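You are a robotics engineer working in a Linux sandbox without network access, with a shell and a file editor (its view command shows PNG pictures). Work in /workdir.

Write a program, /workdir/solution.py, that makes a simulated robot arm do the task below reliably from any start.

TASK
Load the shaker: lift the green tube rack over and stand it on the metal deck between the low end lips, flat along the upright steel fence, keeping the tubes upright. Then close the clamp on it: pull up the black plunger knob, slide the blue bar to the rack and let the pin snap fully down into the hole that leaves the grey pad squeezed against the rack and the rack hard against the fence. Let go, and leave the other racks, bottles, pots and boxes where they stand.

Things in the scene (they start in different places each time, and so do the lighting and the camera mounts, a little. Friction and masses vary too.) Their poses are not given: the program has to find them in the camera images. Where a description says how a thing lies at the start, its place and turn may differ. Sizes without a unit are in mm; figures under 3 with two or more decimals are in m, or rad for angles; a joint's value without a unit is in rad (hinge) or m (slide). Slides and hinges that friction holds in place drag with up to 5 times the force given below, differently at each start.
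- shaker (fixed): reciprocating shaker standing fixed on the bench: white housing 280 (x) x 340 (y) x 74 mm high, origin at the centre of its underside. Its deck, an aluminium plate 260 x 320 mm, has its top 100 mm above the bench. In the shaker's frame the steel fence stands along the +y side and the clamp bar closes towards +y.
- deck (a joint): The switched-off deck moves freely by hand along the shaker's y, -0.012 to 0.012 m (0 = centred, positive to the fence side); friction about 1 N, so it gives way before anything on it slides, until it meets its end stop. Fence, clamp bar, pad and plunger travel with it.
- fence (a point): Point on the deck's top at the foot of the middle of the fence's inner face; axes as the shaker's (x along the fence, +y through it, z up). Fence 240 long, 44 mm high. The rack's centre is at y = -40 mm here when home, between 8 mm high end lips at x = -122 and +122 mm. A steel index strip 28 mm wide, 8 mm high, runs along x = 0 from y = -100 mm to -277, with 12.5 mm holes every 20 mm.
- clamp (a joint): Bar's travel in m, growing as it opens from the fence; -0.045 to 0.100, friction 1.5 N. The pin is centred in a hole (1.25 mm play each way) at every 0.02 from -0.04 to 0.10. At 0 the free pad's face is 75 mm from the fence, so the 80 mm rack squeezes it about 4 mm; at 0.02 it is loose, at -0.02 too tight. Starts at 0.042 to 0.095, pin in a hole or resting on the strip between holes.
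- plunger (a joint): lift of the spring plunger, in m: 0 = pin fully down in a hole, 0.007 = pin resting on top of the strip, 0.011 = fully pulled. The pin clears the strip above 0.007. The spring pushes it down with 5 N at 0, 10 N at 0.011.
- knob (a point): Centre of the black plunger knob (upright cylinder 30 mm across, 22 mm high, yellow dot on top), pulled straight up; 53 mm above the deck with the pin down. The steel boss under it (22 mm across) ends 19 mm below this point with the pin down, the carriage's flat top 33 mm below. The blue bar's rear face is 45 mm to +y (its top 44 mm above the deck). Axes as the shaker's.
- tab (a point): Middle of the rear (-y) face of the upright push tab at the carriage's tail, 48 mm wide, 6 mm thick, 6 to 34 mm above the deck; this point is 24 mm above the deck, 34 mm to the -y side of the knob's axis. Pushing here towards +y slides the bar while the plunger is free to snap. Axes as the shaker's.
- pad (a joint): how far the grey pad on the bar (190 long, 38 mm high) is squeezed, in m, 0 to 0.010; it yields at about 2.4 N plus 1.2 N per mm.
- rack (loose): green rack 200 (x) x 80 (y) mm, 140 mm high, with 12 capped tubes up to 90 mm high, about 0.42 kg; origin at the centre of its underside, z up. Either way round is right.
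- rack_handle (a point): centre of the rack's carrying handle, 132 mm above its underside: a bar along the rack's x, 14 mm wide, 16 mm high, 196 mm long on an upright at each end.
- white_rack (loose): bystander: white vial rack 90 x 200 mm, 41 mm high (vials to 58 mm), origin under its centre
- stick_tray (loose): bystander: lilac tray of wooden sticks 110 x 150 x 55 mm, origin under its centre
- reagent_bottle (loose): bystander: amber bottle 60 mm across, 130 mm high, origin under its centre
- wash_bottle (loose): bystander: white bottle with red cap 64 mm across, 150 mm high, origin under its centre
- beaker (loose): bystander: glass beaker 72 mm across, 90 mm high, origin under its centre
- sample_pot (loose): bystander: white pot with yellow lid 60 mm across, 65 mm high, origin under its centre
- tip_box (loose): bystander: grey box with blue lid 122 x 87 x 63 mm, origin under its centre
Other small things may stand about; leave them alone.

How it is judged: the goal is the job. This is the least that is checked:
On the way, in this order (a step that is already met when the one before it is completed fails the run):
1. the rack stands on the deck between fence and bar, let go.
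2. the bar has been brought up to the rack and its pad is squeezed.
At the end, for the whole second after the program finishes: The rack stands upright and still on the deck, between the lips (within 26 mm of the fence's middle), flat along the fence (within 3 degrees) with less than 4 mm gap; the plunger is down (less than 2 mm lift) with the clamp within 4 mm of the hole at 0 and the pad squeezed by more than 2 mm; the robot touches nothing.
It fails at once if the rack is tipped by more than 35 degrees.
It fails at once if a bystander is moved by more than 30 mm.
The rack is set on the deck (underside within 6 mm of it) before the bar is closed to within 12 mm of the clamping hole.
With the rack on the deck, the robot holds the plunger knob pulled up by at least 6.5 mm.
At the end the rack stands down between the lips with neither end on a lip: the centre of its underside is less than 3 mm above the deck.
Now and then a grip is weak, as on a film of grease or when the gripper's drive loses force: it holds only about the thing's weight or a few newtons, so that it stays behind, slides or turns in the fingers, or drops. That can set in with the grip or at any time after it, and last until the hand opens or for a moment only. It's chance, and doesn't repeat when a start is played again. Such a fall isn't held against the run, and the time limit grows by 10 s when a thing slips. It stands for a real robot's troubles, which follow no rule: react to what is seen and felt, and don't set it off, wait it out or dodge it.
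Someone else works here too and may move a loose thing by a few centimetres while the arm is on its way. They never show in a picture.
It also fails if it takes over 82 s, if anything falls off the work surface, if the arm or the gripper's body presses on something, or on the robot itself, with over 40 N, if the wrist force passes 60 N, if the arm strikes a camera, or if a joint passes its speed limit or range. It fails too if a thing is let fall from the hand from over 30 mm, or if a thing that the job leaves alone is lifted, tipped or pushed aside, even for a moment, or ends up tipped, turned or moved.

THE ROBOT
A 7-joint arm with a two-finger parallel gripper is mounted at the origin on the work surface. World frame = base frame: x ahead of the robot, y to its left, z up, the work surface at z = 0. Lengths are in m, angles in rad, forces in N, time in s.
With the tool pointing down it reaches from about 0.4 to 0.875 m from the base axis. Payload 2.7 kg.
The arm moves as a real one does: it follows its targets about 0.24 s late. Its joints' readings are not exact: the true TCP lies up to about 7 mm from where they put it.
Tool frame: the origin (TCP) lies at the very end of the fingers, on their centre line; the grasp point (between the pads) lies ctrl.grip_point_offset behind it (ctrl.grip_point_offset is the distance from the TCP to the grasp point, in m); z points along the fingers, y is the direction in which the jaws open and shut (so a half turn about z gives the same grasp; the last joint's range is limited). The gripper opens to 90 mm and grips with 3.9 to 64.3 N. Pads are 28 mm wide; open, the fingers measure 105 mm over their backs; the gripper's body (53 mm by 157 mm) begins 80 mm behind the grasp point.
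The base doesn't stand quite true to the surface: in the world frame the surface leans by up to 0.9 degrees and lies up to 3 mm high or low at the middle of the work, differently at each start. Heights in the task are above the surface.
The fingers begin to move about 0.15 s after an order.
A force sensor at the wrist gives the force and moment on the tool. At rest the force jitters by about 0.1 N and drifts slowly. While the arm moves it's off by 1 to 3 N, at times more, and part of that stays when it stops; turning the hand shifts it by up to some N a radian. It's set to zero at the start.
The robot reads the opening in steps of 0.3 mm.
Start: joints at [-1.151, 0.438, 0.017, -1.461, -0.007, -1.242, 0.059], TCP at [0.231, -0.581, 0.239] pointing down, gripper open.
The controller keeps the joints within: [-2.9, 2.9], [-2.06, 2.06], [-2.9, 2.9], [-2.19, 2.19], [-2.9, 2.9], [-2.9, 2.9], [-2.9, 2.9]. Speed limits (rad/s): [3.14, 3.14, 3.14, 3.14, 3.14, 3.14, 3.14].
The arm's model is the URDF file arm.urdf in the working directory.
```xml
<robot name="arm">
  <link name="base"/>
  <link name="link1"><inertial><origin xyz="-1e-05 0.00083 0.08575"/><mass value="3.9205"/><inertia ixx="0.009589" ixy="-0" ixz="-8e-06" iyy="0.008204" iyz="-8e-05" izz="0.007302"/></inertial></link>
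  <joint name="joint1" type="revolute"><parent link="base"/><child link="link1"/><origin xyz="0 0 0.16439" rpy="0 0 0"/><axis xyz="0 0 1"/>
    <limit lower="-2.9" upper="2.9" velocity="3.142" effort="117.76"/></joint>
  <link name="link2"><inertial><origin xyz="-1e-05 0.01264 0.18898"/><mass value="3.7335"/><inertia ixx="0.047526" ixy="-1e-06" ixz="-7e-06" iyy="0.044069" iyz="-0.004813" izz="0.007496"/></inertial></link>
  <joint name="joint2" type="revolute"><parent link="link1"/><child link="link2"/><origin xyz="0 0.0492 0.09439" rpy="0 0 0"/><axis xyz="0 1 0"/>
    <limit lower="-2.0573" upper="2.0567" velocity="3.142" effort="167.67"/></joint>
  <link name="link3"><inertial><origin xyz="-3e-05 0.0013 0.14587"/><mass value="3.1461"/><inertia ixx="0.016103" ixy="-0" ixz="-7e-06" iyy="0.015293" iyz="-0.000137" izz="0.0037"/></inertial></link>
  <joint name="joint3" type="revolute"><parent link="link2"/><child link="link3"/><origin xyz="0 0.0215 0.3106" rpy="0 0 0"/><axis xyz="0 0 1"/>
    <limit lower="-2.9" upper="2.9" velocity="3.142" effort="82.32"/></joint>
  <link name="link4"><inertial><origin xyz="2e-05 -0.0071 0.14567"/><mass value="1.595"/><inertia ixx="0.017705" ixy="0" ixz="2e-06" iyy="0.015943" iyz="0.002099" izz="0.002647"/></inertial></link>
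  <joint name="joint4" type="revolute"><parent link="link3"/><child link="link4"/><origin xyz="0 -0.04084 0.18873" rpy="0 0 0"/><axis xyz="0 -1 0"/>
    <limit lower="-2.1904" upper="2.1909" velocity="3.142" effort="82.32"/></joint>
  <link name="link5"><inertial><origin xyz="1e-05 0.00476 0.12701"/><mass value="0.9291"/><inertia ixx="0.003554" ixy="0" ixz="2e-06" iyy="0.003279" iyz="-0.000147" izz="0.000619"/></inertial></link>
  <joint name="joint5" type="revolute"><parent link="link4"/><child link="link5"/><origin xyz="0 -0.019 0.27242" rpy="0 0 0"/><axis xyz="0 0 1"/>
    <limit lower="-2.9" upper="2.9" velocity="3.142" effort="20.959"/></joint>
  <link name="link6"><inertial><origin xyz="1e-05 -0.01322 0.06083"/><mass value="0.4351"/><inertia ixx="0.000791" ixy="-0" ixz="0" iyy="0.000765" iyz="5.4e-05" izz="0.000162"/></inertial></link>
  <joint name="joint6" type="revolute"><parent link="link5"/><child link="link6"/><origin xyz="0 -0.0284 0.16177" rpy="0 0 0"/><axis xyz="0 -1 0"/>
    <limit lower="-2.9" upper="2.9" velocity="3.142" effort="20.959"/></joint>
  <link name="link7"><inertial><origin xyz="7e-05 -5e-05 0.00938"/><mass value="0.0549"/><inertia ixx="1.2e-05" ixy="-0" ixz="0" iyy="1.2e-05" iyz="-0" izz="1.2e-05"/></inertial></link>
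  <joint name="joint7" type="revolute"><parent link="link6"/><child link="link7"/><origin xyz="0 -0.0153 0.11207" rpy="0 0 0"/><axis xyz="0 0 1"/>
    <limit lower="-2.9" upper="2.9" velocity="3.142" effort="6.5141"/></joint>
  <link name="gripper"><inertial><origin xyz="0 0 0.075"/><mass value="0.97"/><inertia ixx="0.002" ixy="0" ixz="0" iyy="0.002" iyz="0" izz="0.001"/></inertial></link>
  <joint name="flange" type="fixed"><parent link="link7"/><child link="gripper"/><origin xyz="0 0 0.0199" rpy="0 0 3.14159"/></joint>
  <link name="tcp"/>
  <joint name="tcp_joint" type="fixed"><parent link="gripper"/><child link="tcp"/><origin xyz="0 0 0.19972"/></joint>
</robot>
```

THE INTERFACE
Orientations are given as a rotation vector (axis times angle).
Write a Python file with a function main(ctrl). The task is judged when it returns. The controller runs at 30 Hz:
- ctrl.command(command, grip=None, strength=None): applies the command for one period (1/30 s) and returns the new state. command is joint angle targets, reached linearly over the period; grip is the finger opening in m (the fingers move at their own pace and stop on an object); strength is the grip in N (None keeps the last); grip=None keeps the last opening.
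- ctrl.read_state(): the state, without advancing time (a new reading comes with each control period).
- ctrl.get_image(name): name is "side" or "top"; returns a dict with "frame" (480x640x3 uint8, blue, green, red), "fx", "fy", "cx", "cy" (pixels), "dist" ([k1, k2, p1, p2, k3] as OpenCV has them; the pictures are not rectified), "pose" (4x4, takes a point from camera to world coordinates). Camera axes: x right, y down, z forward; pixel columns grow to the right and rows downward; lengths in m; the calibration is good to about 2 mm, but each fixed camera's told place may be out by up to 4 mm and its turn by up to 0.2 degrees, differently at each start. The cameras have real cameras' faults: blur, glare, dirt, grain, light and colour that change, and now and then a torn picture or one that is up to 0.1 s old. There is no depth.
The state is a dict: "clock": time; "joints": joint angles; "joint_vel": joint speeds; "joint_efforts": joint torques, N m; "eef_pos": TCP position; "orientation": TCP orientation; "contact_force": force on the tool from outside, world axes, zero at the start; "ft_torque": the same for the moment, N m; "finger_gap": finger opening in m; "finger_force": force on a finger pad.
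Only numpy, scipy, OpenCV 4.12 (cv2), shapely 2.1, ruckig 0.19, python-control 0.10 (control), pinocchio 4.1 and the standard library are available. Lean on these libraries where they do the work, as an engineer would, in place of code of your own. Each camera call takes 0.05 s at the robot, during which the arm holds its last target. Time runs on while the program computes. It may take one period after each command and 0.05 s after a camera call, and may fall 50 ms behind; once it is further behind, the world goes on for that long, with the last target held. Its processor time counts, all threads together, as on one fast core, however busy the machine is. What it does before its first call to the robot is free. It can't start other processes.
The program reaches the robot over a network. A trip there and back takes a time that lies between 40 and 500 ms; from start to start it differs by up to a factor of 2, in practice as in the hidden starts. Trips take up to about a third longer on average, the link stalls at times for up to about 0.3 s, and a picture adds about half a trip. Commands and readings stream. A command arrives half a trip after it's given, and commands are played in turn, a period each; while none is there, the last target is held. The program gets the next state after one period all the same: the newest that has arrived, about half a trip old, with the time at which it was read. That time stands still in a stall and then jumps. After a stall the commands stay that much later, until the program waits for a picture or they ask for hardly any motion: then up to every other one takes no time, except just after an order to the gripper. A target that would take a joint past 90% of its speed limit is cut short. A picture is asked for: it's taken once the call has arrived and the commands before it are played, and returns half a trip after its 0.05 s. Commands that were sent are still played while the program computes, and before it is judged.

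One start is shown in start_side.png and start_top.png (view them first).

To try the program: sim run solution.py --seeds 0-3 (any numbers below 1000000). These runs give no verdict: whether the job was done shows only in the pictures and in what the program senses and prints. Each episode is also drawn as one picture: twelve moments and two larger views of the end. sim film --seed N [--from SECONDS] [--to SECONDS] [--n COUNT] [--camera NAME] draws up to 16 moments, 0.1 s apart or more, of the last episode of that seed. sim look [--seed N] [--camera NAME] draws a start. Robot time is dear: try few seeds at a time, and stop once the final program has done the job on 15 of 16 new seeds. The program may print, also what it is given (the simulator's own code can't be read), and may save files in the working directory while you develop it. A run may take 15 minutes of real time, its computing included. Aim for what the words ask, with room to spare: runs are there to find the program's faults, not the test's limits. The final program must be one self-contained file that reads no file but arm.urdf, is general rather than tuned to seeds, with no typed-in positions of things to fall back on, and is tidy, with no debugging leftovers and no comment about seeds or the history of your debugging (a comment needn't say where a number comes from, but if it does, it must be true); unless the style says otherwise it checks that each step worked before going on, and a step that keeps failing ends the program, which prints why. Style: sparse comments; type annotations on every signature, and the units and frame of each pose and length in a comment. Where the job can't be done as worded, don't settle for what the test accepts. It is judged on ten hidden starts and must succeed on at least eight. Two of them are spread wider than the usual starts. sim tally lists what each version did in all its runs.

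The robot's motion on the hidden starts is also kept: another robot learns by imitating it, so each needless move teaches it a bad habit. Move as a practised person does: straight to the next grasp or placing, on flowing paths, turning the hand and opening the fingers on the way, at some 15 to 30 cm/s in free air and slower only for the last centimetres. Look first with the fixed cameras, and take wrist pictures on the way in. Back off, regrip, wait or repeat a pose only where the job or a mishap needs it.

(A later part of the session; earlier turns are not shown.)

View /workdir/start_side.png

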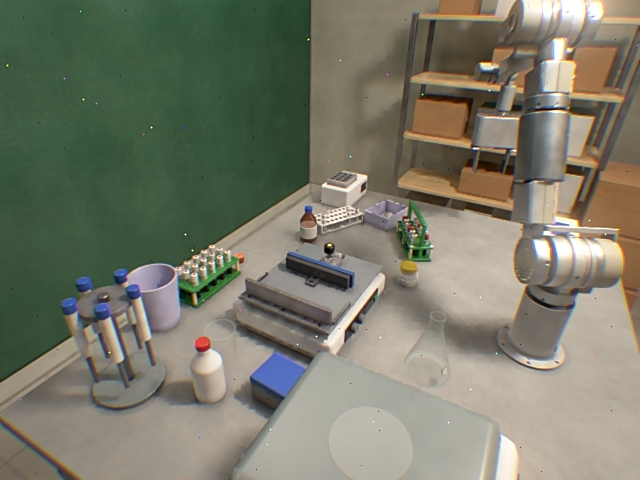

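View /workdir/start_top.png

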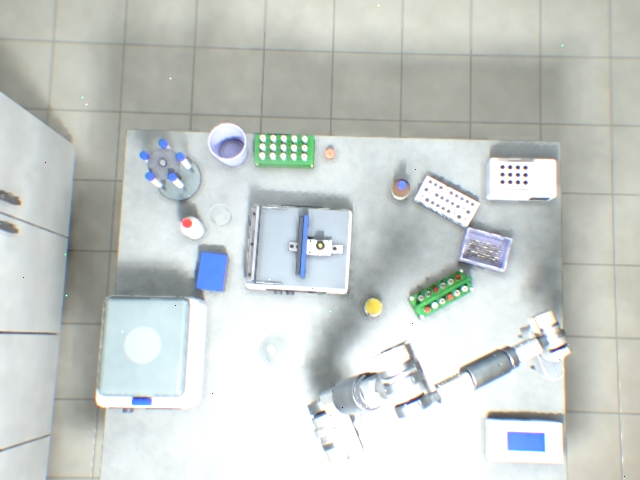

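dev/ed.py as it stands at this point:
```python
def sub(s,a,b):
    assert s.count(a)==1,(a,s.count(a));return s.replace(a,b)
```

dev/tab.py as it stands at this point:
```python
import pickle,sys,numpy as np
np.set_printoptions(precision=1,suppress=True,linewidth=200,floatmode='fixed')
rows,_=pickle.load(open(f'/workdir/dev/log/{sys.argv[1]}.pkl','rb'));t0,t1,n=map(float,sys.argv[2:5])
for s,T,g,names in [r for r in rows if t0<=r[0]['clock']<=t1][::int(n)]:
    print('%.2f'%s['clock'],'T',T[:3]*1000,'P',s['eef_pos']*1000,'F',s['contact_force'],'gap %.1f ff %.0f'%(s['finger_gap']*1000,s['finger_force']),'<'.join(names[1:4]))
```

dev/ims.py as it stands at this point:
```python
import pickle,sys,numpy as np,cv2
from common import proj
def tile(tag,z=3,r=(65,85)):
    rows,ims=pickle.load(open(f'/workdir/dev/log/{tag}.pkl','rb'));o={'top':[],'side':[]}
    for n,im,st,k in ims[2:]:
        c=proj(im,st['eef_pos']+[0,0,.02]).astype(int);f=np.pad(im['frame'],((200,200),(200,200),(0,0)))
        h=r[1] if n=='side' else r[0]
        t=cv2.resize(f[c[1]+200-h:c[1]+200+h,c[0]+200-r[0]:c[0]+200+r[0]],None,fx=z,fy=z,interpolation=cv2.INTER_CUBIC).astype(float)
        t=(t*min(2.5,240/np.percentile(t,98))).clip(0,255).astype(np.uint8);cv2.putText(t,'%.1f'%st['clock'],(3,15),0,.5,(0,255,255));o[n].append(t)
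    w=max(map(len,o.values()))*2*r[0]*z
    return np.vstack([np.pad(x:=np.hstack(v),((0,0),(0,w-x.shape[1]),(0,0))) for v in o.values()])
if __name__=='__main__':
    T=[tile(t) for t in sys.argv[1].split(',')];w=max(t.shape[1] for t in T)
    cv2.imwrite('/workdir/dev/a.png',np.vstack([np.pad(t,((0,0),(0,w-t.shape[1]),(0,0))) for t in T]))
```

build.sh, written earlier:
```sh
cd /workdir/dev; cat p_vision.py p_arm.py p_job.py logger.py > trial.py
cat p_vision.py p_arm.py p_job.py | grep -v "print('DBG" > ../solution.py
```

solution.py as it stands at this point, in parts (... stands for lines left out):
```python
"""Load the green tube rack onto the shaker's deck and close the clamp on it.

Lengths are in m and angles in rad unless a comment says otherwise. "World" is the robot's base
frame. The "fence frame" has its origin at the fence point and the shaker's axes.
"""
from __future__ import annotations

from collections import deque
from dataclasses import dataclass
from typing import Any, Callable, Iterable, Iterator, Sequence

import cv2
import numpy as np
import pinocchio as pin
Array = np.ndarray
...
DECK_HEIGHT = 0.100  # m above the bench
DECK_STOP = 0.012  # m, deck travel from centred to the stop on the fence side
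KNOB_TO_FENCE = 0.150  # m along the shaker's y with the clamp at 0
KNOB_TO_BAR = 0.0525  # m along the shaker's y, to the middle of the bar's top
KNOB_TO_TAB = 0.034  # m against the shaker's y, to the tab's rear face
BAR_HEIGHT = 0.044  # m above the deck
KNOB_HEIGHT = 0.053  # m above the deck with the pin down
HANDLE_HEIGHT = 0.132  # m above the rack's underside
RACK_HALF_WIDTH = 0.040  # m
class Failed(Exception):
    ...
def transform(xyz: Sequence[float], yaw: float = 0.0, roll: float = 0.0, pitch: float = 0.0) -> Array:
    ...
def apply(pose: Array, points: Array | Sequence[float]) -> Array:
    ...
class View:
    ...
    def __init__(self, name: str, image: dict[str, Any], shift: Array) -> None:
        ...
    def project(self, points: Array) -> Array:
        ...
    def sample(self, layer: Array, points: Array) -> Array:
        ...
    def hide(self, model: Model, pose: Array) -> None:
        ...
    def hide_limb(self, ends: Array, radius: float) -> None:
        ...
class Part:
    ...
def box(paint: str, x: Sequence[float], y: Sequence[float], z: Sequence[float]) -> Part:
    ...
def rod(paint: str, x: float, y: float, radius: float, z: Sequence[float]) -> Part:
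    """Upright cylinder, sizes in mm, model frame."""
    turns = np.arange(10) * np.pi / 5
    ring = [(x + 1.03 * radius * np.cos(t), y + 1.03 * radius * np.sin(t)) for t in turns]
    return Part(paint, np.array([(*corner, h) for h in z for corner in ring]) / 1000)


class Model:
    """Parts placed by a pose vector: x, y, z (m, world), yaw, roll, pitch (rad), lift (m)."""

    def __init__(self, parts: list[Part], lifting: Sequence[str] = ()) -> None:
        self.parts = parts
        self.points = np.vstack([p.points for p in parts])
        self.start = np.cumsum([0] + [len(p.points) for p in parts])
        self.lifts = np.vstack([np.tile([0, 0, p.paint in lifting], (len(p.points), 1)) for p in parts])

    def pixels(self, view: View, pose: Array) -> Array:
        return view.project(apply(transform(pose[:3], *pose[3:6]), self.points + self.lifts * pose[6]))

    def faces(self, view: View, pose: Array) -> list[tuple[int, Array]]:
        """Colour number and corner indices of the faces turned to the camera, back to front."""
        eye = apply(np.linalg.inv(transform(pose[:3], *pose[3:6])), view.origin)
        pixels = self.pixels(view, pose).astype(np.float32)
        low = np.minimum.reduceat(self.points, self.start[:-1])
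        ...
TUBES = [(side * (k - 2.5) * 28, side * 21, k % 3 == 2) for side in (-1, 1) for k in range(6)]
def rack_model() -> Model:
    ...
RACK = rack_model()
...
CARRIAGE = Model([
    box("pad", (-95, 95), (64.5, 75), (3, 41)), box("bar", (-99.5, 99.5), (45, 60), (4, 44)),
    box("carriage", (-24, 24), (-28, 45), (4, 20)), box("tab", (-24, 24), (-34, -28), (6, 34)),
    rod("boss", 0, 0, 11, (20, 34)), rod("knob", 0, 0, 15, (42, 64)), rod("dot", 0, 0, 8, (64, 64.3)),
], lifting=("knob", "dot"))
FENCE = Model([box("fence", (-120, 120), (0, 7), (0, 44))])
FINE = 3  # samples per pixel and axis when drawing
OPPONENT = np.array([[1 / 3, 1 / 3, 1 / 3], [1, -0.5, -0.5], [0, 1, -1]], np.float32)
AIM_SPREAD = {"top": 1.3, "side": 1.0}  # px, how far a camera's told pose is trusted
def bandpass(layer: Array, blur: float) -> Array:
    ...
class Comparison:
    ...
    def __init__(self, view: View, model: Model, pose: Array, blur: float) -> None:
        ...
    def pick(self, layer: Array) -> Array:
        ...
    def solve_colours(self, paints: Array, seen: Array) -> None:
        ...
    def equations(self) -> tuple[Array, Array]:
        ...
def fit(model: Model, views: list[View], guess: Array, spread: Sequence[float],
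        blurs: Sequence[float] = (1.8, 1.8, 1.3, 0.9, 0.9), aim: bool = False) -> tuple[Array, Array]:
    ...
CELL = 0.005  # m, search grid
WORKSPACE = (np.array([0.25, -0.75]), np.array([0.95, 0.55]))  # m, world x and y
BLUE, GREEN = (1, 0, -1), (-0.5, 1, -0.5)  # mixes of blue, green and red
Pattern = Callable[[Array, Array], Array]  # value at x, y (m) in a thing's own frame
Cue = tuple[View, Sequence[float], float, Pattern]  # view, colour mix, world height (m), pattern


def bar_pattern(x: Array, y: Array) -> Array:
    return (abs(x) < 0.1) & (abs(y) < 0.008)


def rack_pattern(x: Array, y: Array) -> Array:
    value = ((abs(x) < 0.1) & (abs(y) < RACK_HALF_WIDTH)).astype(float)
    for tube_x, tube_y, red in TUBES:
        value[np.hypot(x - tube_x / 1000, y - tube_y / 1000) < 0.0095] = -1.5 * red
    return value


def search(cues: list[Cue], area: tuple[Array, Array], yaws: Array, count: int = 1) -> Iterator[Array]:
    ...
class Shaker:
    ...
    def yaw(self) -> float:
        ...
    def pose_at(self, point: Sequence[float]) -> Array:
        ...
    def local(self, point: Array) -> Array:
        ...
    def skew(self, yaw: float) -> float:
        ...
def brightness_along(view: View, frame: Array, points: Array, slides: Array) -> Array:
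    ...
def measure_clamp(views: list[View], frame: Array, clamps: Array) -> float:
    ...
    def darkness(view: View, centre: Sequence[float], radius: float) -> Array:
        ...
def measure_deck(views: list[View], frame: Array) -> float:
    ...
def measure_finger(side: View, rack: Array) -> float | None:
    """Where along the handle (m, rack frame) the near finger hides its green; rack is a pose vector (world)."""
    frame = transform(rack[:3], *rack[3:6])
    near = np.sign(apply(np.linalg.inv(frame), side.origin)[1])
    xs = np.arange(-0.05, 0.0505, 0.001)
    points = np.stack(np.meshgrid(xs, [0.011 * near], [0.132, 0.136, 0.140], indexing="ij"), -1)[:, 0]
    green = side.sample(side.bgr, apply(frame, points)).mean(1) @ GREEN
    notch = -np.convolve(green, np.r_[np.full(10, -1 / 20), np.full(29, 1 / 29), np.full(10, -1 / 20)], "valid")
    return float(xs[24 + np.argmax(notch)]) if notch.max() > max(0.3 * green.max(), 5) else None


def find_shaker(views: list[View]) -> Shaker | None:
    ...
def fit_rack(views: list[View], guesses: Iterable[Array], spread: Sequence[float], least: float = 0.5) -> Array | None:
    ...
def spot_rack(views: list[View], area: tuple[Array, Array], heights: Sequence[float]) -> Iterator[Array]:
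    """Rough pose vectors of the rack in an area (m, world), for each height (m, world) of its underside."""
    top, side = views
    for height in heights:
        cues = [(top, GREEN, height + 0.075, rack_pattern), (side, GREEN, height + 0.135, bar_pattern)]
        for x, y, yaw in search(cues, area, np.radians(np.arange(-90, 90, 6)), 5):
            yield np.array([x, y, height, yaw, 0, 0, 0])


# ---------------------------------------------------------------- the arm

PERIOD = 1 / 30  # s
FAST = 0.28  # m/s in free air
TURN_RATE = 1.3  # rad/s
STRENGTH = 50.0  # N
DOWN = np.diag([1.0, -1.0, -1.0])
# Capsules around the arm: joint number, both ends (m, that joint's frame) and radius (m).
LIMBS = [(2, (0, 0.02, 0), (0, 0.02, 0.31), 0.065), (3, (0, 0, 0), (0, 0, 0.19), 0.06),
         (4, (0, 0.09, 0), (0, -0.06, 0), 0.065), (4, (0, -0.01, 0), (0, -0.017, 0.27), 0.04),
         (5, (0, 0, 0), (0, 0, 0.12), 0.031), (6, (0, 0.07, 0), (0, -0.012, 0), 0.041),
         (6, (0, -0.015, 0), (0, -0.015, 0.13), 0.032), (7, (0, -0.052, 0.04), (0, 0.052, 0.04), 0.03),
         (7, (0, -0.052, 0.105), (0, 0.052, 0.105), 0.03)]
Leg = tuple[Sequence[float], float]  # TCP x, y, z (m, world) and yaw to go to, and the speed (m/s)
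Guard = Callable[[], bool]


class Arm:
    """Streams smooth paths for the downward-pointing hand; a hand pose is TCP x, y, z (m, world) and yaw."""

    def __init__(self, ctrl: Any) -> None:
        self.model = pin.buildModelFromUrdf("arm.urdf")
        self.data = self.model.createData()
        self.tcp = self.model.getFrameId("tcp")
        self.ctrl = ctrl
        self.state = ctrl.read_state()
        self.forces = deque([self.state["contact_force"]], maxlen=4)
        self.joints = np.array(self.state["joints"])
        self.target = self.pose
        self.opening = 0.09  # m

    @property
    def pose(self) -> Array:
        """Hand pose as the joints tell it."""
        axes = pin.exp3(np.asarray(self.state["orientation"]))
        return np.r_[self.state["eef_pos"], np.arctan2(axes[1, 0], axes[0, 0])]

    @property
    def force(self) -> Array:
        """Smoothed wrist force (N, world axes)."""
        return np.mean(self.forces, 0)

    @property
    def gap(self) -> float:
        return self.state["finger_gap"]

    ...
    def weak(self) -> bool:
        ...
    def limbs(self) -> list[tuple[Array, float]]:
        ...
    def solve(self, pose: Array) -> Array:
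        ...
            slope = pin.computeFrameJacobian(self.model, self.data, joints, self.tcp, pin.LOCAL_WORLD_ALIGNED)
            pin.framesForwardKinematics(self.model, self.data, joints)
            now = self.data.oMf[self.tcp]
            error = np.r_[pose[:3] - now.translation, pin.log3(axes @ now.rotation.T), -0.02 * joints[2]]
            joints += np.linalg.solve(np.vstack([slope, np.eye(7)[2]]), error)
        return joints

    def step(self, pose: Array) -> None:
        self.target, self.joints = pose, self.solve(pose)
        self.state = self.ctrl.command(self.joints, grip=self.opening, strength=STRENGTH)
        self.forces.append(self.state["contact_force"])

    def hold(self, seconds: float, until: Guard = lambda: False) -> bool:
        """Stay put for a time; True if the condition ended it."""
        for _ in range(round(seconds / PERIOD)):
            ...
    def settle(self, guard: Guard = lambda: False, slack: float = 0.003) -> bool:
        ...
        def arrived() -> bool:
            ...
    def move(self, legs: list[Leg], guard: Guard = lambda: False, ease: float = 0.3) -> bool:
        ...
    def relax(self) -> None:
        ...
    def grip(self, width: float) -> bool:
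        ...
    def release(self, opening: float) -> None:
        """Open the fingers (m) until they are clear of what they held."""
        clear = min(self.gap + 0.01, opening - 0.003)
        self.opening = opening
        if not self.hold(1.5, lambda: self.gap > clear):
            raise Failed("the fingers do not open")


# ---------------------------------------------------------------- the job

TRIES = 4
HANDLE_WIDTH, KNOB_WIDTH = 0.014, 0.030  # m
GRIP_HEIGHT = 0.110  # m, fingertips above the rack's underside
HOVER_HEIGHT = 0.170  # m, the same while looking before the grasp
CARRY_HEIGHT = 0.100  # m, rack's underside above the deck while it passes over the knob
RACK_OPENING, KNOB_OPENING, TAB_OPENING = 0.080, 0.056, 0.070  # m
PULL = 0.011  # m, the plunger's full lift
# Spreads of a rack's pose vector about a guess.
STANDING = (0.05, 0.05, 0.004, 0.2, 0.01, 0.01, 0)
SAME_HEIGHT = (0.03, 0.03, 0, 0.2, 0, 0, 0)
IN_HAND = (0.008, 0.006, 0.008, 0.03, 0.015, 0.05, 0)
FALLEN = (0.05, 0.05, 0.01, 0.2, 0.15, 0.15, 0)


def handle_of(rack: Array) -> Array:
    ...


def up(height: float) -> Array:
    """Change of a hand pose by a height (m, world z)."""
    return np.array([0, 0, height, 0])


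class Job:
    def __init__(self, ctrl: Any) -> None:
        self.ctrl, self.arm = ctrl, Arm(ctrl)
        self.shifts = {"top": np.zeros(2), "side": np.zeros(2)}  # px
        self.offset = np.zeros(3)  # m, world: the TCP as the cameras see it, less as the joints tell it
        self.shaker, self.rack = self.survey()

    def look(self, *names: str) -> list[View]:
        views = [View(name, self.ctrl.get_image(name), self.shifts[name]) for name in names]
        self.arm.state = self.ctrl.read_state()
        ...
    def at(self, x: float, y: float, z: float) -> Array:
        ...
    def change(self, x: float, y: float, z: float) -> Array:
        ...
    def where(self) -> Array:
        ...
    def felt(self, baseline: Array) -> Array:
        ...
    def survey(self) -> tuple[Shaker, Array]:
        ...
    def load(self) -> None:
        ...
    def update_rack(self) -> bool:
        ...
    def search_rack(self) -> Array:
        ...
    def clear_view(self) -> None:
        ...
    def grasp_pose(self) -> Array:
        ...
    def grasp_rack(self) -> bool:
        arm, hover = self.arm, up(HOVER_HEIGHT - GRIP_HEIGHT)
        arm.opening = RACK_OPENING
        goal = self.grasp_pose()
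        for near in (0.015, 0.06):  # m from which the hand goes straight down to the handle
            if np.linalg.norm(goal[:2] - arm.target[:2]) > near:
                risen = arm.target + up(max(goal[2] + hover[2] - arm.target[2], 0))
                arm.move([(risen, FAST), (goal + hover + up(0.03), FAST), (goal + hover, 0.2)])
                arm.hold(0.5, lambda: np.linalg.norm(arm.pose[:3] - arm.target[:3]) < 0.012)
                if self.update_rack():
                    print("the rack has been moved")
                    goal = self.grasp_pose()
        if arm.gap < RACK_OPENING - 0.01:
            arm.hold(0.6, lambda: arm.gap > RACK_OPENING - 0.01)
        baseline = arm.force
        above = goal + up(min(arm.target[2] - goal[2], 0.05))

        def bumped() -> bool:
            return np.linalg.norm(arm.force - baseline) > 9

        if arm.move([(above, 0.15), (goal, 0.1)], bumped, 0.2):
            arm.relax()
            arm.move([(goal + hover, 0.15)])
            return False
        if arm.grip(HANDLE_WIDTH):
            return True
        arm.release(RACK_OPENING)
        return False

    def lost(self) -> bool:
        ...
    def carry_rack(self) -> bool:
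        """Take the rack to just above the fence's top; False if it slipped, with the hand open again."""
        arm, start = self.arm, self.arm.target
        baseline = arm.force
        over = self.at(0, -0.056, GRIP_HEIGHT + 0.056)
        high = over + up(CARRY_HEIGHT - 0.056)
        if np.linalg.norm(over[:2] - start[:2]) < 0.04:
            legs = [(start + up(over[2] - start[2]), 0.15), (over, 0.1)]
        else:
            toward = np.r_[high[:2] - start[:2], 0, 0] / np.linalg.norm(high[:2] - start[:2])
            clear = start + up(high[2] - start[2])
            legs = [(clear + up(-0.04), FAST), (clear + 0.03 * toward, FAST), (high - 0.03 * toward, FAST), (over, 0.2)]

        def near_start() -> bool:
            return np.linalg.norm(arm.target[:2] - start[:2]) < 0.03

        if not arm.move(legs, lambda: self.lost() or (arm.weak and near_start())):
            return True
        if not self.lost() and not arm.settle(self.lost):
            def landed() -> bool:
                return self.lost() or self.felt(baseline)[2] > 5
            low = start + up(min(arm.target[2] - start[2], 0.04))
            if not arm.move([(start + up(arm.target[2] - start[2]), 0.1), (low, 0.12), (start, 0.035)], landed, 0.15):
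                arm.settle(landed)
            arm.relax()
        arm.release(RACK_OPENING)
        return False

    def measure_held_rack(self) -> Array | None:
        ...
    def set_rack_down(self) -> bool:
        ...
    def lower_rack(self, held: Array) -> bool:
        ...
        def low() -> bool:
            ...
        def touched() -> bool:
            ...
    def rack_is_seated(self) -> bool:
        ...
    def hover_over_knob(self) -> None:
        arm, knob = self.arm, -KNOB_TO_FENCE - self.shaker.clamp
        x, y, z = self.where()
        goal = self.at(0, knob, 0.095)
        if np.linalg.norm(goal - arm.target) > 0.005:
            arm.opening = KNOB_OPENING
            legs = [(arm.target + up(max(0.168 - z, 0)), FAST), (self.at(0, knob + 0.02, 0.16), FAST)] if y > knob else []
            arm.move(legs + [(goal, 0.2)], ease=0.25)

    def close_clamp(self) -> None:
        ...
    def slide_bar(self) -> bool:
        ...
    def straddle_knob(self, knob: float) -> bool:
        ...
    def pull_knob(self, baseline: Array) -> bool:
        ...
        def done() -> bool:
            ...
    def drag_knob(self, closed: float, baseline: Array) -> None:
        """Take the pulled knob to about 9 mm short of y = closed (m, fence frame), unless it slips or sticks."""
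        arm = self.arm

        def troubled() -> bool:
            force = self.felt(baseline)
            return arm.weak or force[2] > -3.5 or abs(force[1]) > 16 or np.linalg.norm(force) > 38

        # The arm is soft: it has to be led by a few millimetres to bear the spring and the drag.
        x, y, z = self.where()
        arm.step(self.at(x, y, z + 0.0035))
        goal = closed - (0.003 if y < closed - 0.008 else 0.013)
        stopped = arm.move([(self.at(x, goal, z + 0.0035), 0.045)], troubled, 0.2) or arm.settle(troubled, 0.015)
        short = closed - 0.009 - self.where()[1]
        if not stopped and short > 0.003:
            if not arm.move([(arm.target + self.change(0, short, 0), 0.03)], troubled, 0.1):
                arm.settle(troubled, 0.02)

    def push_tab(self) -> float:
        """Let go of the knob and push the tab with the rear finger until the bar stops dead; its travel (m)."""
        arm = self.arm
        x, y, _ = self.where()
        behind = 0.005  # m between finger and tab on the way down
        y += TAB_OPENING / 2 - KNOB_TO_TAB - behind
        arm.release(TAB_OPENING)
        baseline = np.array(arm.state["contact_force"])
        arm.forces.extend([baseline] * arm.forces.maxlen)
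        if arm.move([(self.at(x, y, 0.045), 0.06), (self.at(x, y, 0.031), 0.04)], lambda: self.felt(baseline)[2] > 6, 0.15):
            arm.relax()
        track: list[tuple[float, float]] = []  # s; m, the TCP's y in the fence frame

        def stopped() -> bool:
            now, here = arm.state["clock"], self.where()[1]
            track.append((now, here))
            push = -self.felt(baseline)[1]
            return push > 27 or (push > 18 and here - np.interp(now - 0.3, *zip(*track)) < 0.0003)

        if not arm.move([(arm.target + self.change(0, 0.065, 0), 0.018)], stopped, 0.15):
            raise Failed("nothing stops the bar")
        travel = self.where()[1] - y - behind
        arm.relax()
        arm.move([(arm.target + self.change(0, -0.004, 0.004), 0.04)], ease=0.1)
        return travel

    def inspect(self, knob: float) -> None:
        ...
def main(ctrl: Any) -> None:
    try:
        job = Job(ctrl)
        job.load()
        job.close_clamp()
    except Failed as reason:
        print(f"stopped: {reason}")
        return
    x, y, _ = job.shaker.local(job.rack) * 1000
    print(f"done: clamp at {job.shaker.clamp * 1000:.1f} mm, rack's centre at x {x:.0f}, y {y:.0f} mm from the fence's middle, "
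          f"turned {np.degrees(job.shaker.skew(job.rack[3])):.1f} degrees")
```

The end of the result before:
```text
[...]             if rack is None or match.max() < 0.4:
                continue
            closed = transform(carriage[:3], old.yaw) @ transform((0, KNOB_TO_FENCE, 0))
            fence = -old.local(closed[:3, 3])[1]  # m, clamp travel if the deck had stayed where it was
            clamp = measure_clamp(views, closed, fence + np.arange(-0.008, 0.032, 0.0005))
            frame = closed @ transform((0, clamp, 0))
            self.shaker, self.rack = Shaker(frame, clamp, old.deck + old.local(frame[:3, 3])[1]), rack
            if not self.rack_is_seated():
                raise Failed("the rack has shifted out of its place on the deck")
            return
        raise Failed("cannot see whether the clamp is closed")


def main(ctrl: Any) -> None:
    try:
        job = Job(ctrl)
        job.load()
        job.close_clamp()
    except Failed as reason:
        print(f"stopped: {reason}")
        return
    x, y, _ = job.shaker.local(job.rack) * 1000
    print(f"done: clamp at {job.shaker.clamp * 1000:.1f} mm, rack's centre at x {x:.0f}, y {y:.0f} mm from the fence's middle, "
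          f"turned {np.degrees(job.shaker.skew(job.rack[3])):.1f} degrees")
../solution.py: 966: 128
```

```bash
cd /workdir/dev; python - <<'E'
from ed import sub
s=open('p_vision.py').read()
s=sub(s,"np.arange(-0.05, 0.0505, 0.001)","np.arange(-0.07, 0.0705, 0.001)")
s=sub(s,'''frame. The "fence frame" has its origin at the fence point and the shaker's axes.
''','''frame. The "fence frame" has its origin at the fence point and the shaker's axes. A "pose vector" is
x, y, z (m, world), yaw, roll, pitch (rad) and the plunger's lift (m).
''')
s=sub(s,'"""Parts placed by a pose vector: x, y, z (m, world), yaw, roll, pitch (rad), lift (m)."""','"""Parts placed by a pose vector; those of the lifting paints rise with the plunger."""')
s=sub(s,'''    def pixels(self, view: View, pose: Array) -> Array:
''','''    def pixels(self, view: View, pose: Array) -> Array:
        """Pixels of all corners at a pose vector (m, rad, world)."""
''')
s=sub(s,'''def bar_pattern(x: Array, y: Array) -> Array:
''','''def bar_pattern(x: Array, y: Array) -> Array:
    """The blue bar's top or the rack's handle (m, own frame)."""
''')
s=sub(s,'''def rack_pattern(x: Array, y: Array) -> Array:
''','''def rack_pattern(x: Array, y: Array) -> Array:
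    """The rack's greenness from above (m, rack frame)."""
''')
open('p_vision.py','w').write(s)
s=open('p_arm.py').read()
s=sub(s,'''    def gap(self) -> float:
''','''    def gap(self) -> float:
        """Finger opening (m)."""
''')
s=sub(s,'''    def step(self, pose: Array) -> None:
''','''    def step(self, pose: Array) -> None:
        """Command a hand pose (m, rad, world) for one period."""
''')
s=sub(s,'''            raise Failed("the fingers do not open")
''','''            raise Failed("the fingers do not open")
        self.forces = deque([self.state["contact_force"]], maxlen=4)
''')
open('p_arm.py','w').write(s)
s=open('p_job.py').read()
s=sub(s,'''        baseline = np.array(arm.state["contact_force"])
        arm.forces.extend([baseline] * arm.forces.maxlen)
''','''        baseline = arm.force
''')
s=sub(s,'''class Job:
''','''class Job:
    """The steps of the task. Points are in m in the fence frame, speeds in m/s and forces in N."""

''')
s=sub(s,'''        x, y, z = self.where()
        goal = self.at(0, knob, 0.095)''','''        _, y, z = self.where()
        goal = self.at(0, knob, 0.095)''')
s=sub(s,'''    print(f"done: clamp at {job.shaker.clamp * 1000:.1f} mm, rack's centre at x {x:.0f}, y {y:.0f} mm from the fence's middle, "
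          f"turned {np.degrees(job.shaker.skew(job.rack[3])):.1f} degrees")''','''    print(f"done: clamp at {job.shaker.clamp * 1000:.1f} mm, rack at x {x:.0f}, y {y:.0f} mm in the fence frame, "
          f"turned {np.degrees(job.shaker.skew(job.rack[3])):.1f} degrees")''')
s=sub(s,'''        baseline = arm.force
        over = self.at(0, -0.056, GRIP_HEIGHT + 0.056)
        high = over + up(CARRY_HEIGHT - 0.056)
''','''        baseline = arm.force
        over = self.at(0, -0.056, GRIP_HEIGHT + LOOK_HEIGHT)
        high = over + up(CARRY_HEIGHT - LOOK_HEIGHT)
''')
s=sub(s,"RACK_OPENING, KNOB_OPENING, TAB","LOOK_HEIGHT = 0.056  # m, the same while it is measured above the fence\nRACK_OPENING, KNOB_OPENING, TAB")
s=sub(s,"# Spreads of a rack's pose vector about a guess.","# Spreads of a rack's pose vector (m, rad, world) about a guess.")
open('p_job.py','w').write(s)
E
sh build.sh; cd ..; grep -n -i -E "dbg|seed" solution.py; sim run solution.py --seeds 100-107 | grep -v -E "printed"
```

```text
seed 100: ran (26.34 s, 0.56 s of it while the program computed)
  peaks (forces smoothed over 0.04 s; joint_speed as a share of its limit): {'wrist_N': 29.04, 'joint_speed': 0.26}
    done: clamp at 1.6 mm, rack at x -0, y -39 mm in the fence frame, turned -0.2 degrees
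seed 101: ran (25.94 s, 0.58 s of it while the program computed)
  peaks (forces smoothed over 0.04 s; joint_speed as a share of its limit): {'wrist_N': 29.81, 'joint_speed': 0.36}
    done: clamp at -0.1 mm, rack at x 3, y -39 mm in the fence frame, turned 0.2 degrees
seed 102: ran (26.72 s, 1.82 s of it while the program computed)
  peaks (forces smoothed over 0.04 s; joint_speed as a share of its limit): {'wrist_N': 25.94, 'joint_speed': 0.34}; upsets: ['rack was moved 26 mm at 2.3 s']
    the rack has been moved
    the rack did not meet the deck where it should
    the rack did not meet the deck where it should
    the rack did not meet the deck where it should
    the rack did not meet the deck where it should
    stopped: cannot stand the rack on the deck
seed 103: ran (32.61 s, 1.12 s of it while the program computed)
  peaks (forces smoothed over 0.04 s; joint_speed as a share of its limit): {'wrist_N': 33.24, 'joint_speed': 0.3}; upsets: ['rack was moved 18 mm at 2.5 s']
    the rack has been moved
    the rack is not firmly in the hand
    done: clamp at -0.5 mm, rack at x 2, y -38 mm in the fence frame, turned -0.0 degrees
seed 104: ran (26.68 s, 0.76 s of it while the program computed)
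  peaks (forces smoothed over 0.04 s; joint_speed as a share of its limit): {'wrist_N': 31.08, 'joint_speed': 0.18}
    done: clamp at 1.4 mm, rack at x -2, y -39 mm in the fence frame, turned -0.3 degrees
seed 105: ran (27.31 s, 0.79 s of it while the program computed)
  peaks (forces smoothed over 0.04 s; joint_speed as a share of its limit): {'wrist_N': 30.86, 'joint_speed': 0.18}; upsets: ['rack was moved 29 mm at 2.7 s']
    the rack has been moved
    done: clamp at 0.9 mm, rack at x 1, y -40 mm in the fence frame, turned -0.4 degrees
seed 106: ran (27.7 s, 0.54 s of it while the program computed)
  peaks (forces smoothed over 0.04 s; joint_speed as a share of its limit): {'wrist_N': 30.01, 'joint_speed': 0.21}
    done: clamp at 1.7 mm, rack at x 3, y -38 mm in the fence frame, turned 0.3 degrees
seed 107: ran (27.32 s, 0.66 s of it while the program computed)
  peaks (forces smoothed over 0.04 s; joint_speed as a share of its limit): {'wrist_N': 30.37, 'joint_speed': 0.19}
    done: clamp at 0.3 mm, rack at x -0, y -38 mm in the fence frame, turned 0.1 degrees
seed 100 drawn, picture: /workdir/pics/film_50_100.png
seed 101 drawn, picture: /workdir/pics/film_50_101.png
seed 102 drawn, picture: /workdir/pics/film_50_102.png
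seed 103 drawn, picture: /workdir/pics/film_50_103.png
seed 104 drawn, picture: /workdir/pics/film_50_104.png
seed 105 drawn, picture: /workdir/pics/film_50_105.png
seed 106 drawn, picture: /workdir/pics/film_50_106.png
seed 107 drawn, picture: /workdir/pics/film_50_107.png
8 run
```

```bash
cd /workdir; sim run dev/trial.py --seeds 102 | tee dev/o.txt | cut -c1-170; cd dev; T=$(grep LOG o.txt | awk '{print $2}'); python tab.py $T 9 13 3; python ims.py $T
```

View /workdir/pics/film_50_102.png

```text
seed 102: ran (29.17 s, 1.6 s of it while the program computed)
  peaks (forces smoothed over 0.04 s; joint_speed as a share of its limit): {'wrist_N': 23.31, 'joint_speed': 0.34}; upsets: ['rack was moved 26 mm at 2.2 s']
  printed:
    0.4 DBG peak 0.5 0.54 0.12
    0.4 DBG bar [65. 96. 93. 40. 64. 67.]
    0.4 DBG peak 0.47 0.425 -0.415
    0.4 DBG rack 0.79 [91. 73.] [-1.8 -1.4  0.6 22.3 -6.8 -5.4]
    0.4 DBG shaker [554.  247.2  99.3] [-102.    34.5  -11. ] [ 423.2 -416.4    0.6  860.    -6.8   -5.4    0. ]
    3.5 DBG rack 0.23 [23.] [-10.2  10.2  -0.   34.7  -0.   -0. ]
    3.8 DBG peak 0.36 0.398 -0.411
    3.8 DBG rack 0.78 [87. 73.] [-0.1  3.2  1.1 23.2  3.  -2.9]
    3.8 the rack has been moved
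    7.2 the rack is not firmly in the hand
    7.6 DBG rack 0.65 [65.] [-3.   3.4 -0.  16.6  0.  -0. ]
    13.8 DBG rack 0.66 [81. 58.] [-11.8   3.4  -0.1  -5.7  -2.1  13.8]
    13.8 DBG rack 0.34 [28. 36.] [ 3.1  3.5 -1.2  6.3 11.7 -1.3]
    13.8 DBG rack 0.75 [78. 73.] [-0.5  3.7 -1.2  6.3 19.9  1.7]
    13.8 DBG notch 29 48
    13.8 DBG offset [1.5 0.8 0. ] 0.014000000000000068
    15.4 DBG down [-1.6  1.6 11.2] [ 0.9 -4.5 12.5 -3.9]
    15.4 the rack did not meet the deck where it should
    17.5 DBG rack 0.43 [71. 29.] [-11.1   3.5   1.2  -6.7   2.   10.6]
    17.5 DBG rack 0.34 [29. 36.] [ 0.9  2.1 -1.5  5.3  7.2  2.3]
    17.5 DBG rack 0.74 [77. 72.] [-2.4  1.6 -1.2  5.3 12.   4.8]
    17.5 DBG notch 26 45
    17.5 DBG offset [1.6 0.6 0. ] 0.014000000000000068
    19.1 DBG down [-0.   0.3  9. ] [ 0.8 -3.2 11.5 -1.7]
    19.1 the rack did not meet the deck where it should
    21.2 DBG rack 0.4 [66. 28.] [-10.6   4.    1.6  -7.9   2.2   9.9]
    21.2 DBG rack 0.33 [26. 37.] [ 0.2  2.3 -0.9  5.1  4.1  4. ]
    21.2 DBG rack 0.72 [76. 70.] [-3.1  1.3 -1.   3.5  6.5  7.6]
    21.2 DBG notch 28 46
    21.2 DBG offset [2.3 0.6 0. ] 0.015000000000000069
    22.8 DBG down [-0.8  0.5  9.1] [ 1.1 -3.8 11.4 -2.9]
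    22.8 the rack did not meet the deck where it should
    24.9 DBG rack 0.36 [59. 25.] [-10.    4.7   2.2  -8.3   4.8   5.1]
    24.9 DBG rack 0.34 [27. 37.] [-0.6  2.1 -1.   2.3  5.3  5.6]
    24.9 DBG rack 0.73 [76. 71.] [-4.   1.2 -1.   2.4  5.5 10. ]
    24.9 DBG notch 26 46
    24.9 DBG offset [0.5 0.9 0. ] 0.013000000000000067
    26.4 DBG down [0.  0.8 8.5] [ 0.8 -3.7 11.5 -2.2]
    26.5 the rack did not meet the deck where it should
    27.6 stopped: cannot stand the rack on the deck
    LOG 23266413
seed 102 drawn, picture: /workdir/pics/film_51_102.png
1 run
9.02 T [ 398.2 -408.8  111.8] P [ 397.7 -408.4  111.1] F [-0.2  0.1 -2.9] gap 13.7 ff 50 move<carry_rack<load
9.12 T [ 398.2 -408.8  112.4] P [ 397.8 -408.4  111.1] F [ 0.3 -0.2 -2.5] gap 13.7 ff 50 move<carry_rack<load
9.22 T [ 398.2 -408.8  116.9] P [ 397.6 -408.6  111.1] F [-0.0 -0.5 -3.6] gap 13.7 ff 50 move<carry_rack<load
9.31 T [ 398.2 -408.8  129.4] P [ 397.6 -408.6  111.1] F [ 0.3 -0.2 -3.0] gap 13.7 ff 50 move<carry_rack<load
9.39 T [ 398.2 -408.8  150.5] P [ 397.6 -408.6  111.1] F [ 0.4 -0.2 -3.2] gap 13.7 ff 50 move<carry_rack<load
9.50 T [ 398.2 -408.8  177.1] P [ 397.9 -408.9  111.3] F [-0.0 -0.3 -3.9] gap 13.7 ff 50 move<carry_rack<load
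9.62 T [ 398.2 -408.8  205.1] P [ 397.7 -408.6  117.4] F [ 0.2  0.8 -5.1] gap 13.7 ff 50 move<carry_rack<load
9.71 T [ 398.5 -407.9  232.8] P [ 397.6 -408.6  130.2] F [ 0.9  1.3 -4.1] gap 13.7 ff 50 move<carry_rack<load
9.80 T [ 399.5 -403.7  259.2] P [ 398.2 -409.1  148.5] F [-0.0  2.1 -5.3] gap 13.7 ff 50 move<carry_rack<load
9.92 T [ 402.1 -393.5  282.1] P [ 398.7 -409.6  176.7] F [ 0.4 -1.8 -5.3] gap 13.7 ff 50 move<carry_rack<load
10.02 T [ 406.4 -376.2  298.3] P [ 398.9 -409.7  203.1] F [-0.6 -0.8 -3.7] gap 13.7 ff 50 move<carry_rack<load
10.11 T [ 412.1 -353.4  306.6] P [ 398.4 -409.3  227.6] F [-0.1  0.0 -4.4] gap 13.7 ff 50 move<carry_rack<load
10.22 T [ 418.6 -327.4  309.1] P [ 399.3 -404.5  255.0] F [-0.6 -0.6 -2.3] gap 13.7 ff 50 move<carry_rack<load
10.30 T [ 425.3 -300.4  309.3] P [ 401.5 -396.0  273.2] F [ 0.0 -1.6 -3.8] gap 13.7 ff 50 move<carry_rack<load
10.42 T [ 432.1 -273.2  309.3] P [ 406.6 -377.2  292.0] F [-1.0 -0.6 -5.6] gap 13.7 ff 50 move<carry_rack<load
10.52 T [ 438.9 -246.0  309.3] P [ 414.9 -357.6  304.2] F [ 0.5 -1.9 -0.6] gap 13.7 ff 50 move<carry_rack<load
10.62 T [ 445.7 -218.9  309.3] P [ 421.8 -333.2  309.6] F [ 0.9  0.5 -3.9] gap 13.7 ff 50 move<carry_rack<load
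10.72 T [ 452.5 -191.7  309.3] P [ 428.3 -306.7  311.3] F [ 0.6 -2.3 -3.2] gap 13.7 ff 50 move<carry_rack<load
10.82 T [ 459.3 -164.5  309.3] P [ 434.7 -279.5  312.1] F [ 1.6 -0.7 -4.1] gap 13.7 ff 50 move<carry_rack<load
10.92 T [ 466.1 -137.4  309.3] P [ 441.0 -252.0  312.5] F [ 1.3 -1.8 -1.9] gap 13.7 ff 50 move<carry_rack<load
11.01 T [ 472.9 -110.2  309.3] P [ 446.9 -226.9  312.7] F [ 0.5  0.5 -2.3] gap 13.7 ff 50 move<carry_rack<load
11.12 T [479.7 -83.0 309.3] P [ 454.3 -197.4  312.7] F [ 0.2  0.0 -4.3] gap 13.7 ff 50 move<carry_rack<load
11.22 T [486.5 -55.9 309.3] P [ 462.0 -167.9  312.8] F [ 0.3  1.0 -3.9] gap 13.7 ff 50 move<carry_rack<load
11.32 T [493.3 -28.7 309.3] P [ 468.4 -143.0  312.8] F [ 0.2  1.1 -2.7] gap 13.7 ff 50 move<carry_rack<load
11.40 T [500.1  -1.6 309.3] P [ 474.2 -120.4  312.8] F [ 0.7  1.2 -4.7] gap 13.7 ff 50 move<carry_rack<load
11.51 T [506.9  25.6 309.3] P [480.7 -90.8 312.8] F [ 0.2  0.1 -3.0] gap 13.7 ff 50 move<carry_rack<load
11.62 T [513.7  52.8 309.3] P [486.3 -59.0 312.9] F [ 0.7  0.9 -2.6] gap 13.7 ff 50 move<carry_rack<load
11.72 T [520.4  79.9 309.3] P [492.8 -34.3 313.4] F [-0.5 -1.3 -5.0] gap 13.7 ff 50 move<carry_rack<load
11.73 T [527.2 107.0 309.2] P [494.0 -29.8 313.5] F [-0.3 -0.3 -5.5] gap 13.7 ff 50 move<carry_rack<load
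11.73 T [533.6 132.7 307.7] P [494.0 -29.8 313.5] F [-0.3 -0.3 -5.5] gap 13.7 ff 50 move<carry_rack<load
12.00 T [539.1 154.5 302.2] P [513.4  40.3 313.9] F [ 1.8  2.6 -4.9] gap 13.7 ff 50 move<carry_rack<load
12.12 T [543.2 170.9 291.8] P [517.2  57.6 313.7] F [-0.4 -0.6 -3.0] gap 13.7 ff 50 move<carry_rack<load
12.22 T [545.9 181.8 279.6] P [520.8  73.7 313.8] F [ 0.4 -2.1 -4.8] gap 13.7 ff 50 move<carry_rack<load
12.32 T [547.5 188.1 270.4] P [526.0  92.4 313.8] F [ 0.2  0.1 -4.3] gap 13.7 ff 50 move<carry_rack<load
12.42 T [548.2 190.8 266.2] P [532.4 115.2 312.6] F [ 1.7 -0.3 -4.9] gap 13.7 ff 50 move<carry_rack<load
12.52 T [548.3 191.4 265.3] P [536.9 136.6 308.4] F [ 1.1 -0.6 -3.8] gap 13.7 ff 50 move<carry_rack<load
12.62 T [548.3 191.4 265.3] P [540.9 155.8 299.6] F [-1.2  0.4 -2.1] gap 13.7 ff 50 hold<settle<set_rack_down
12.72 T [548.3 191.4 265.3] P [543.9 168.2 290.4] F [-0.9 -0.8 -3.9] gap 13.7 ff 50 hold<settle<set_rack_down
12.82 T [548.3 191.4 265.3] P [547.0 178.4 281.2] F [ 0.7 -0.6 -3.5] gap 13.7 ff 50 hold<settle<set_rack_down
12.93 T [548.3 191.4 265.3] P [549.1 185.5 274.2] F [ 1.0  0.2 -2.8] gap 13.7 ff 50 hold<settle<set_rack_down
```

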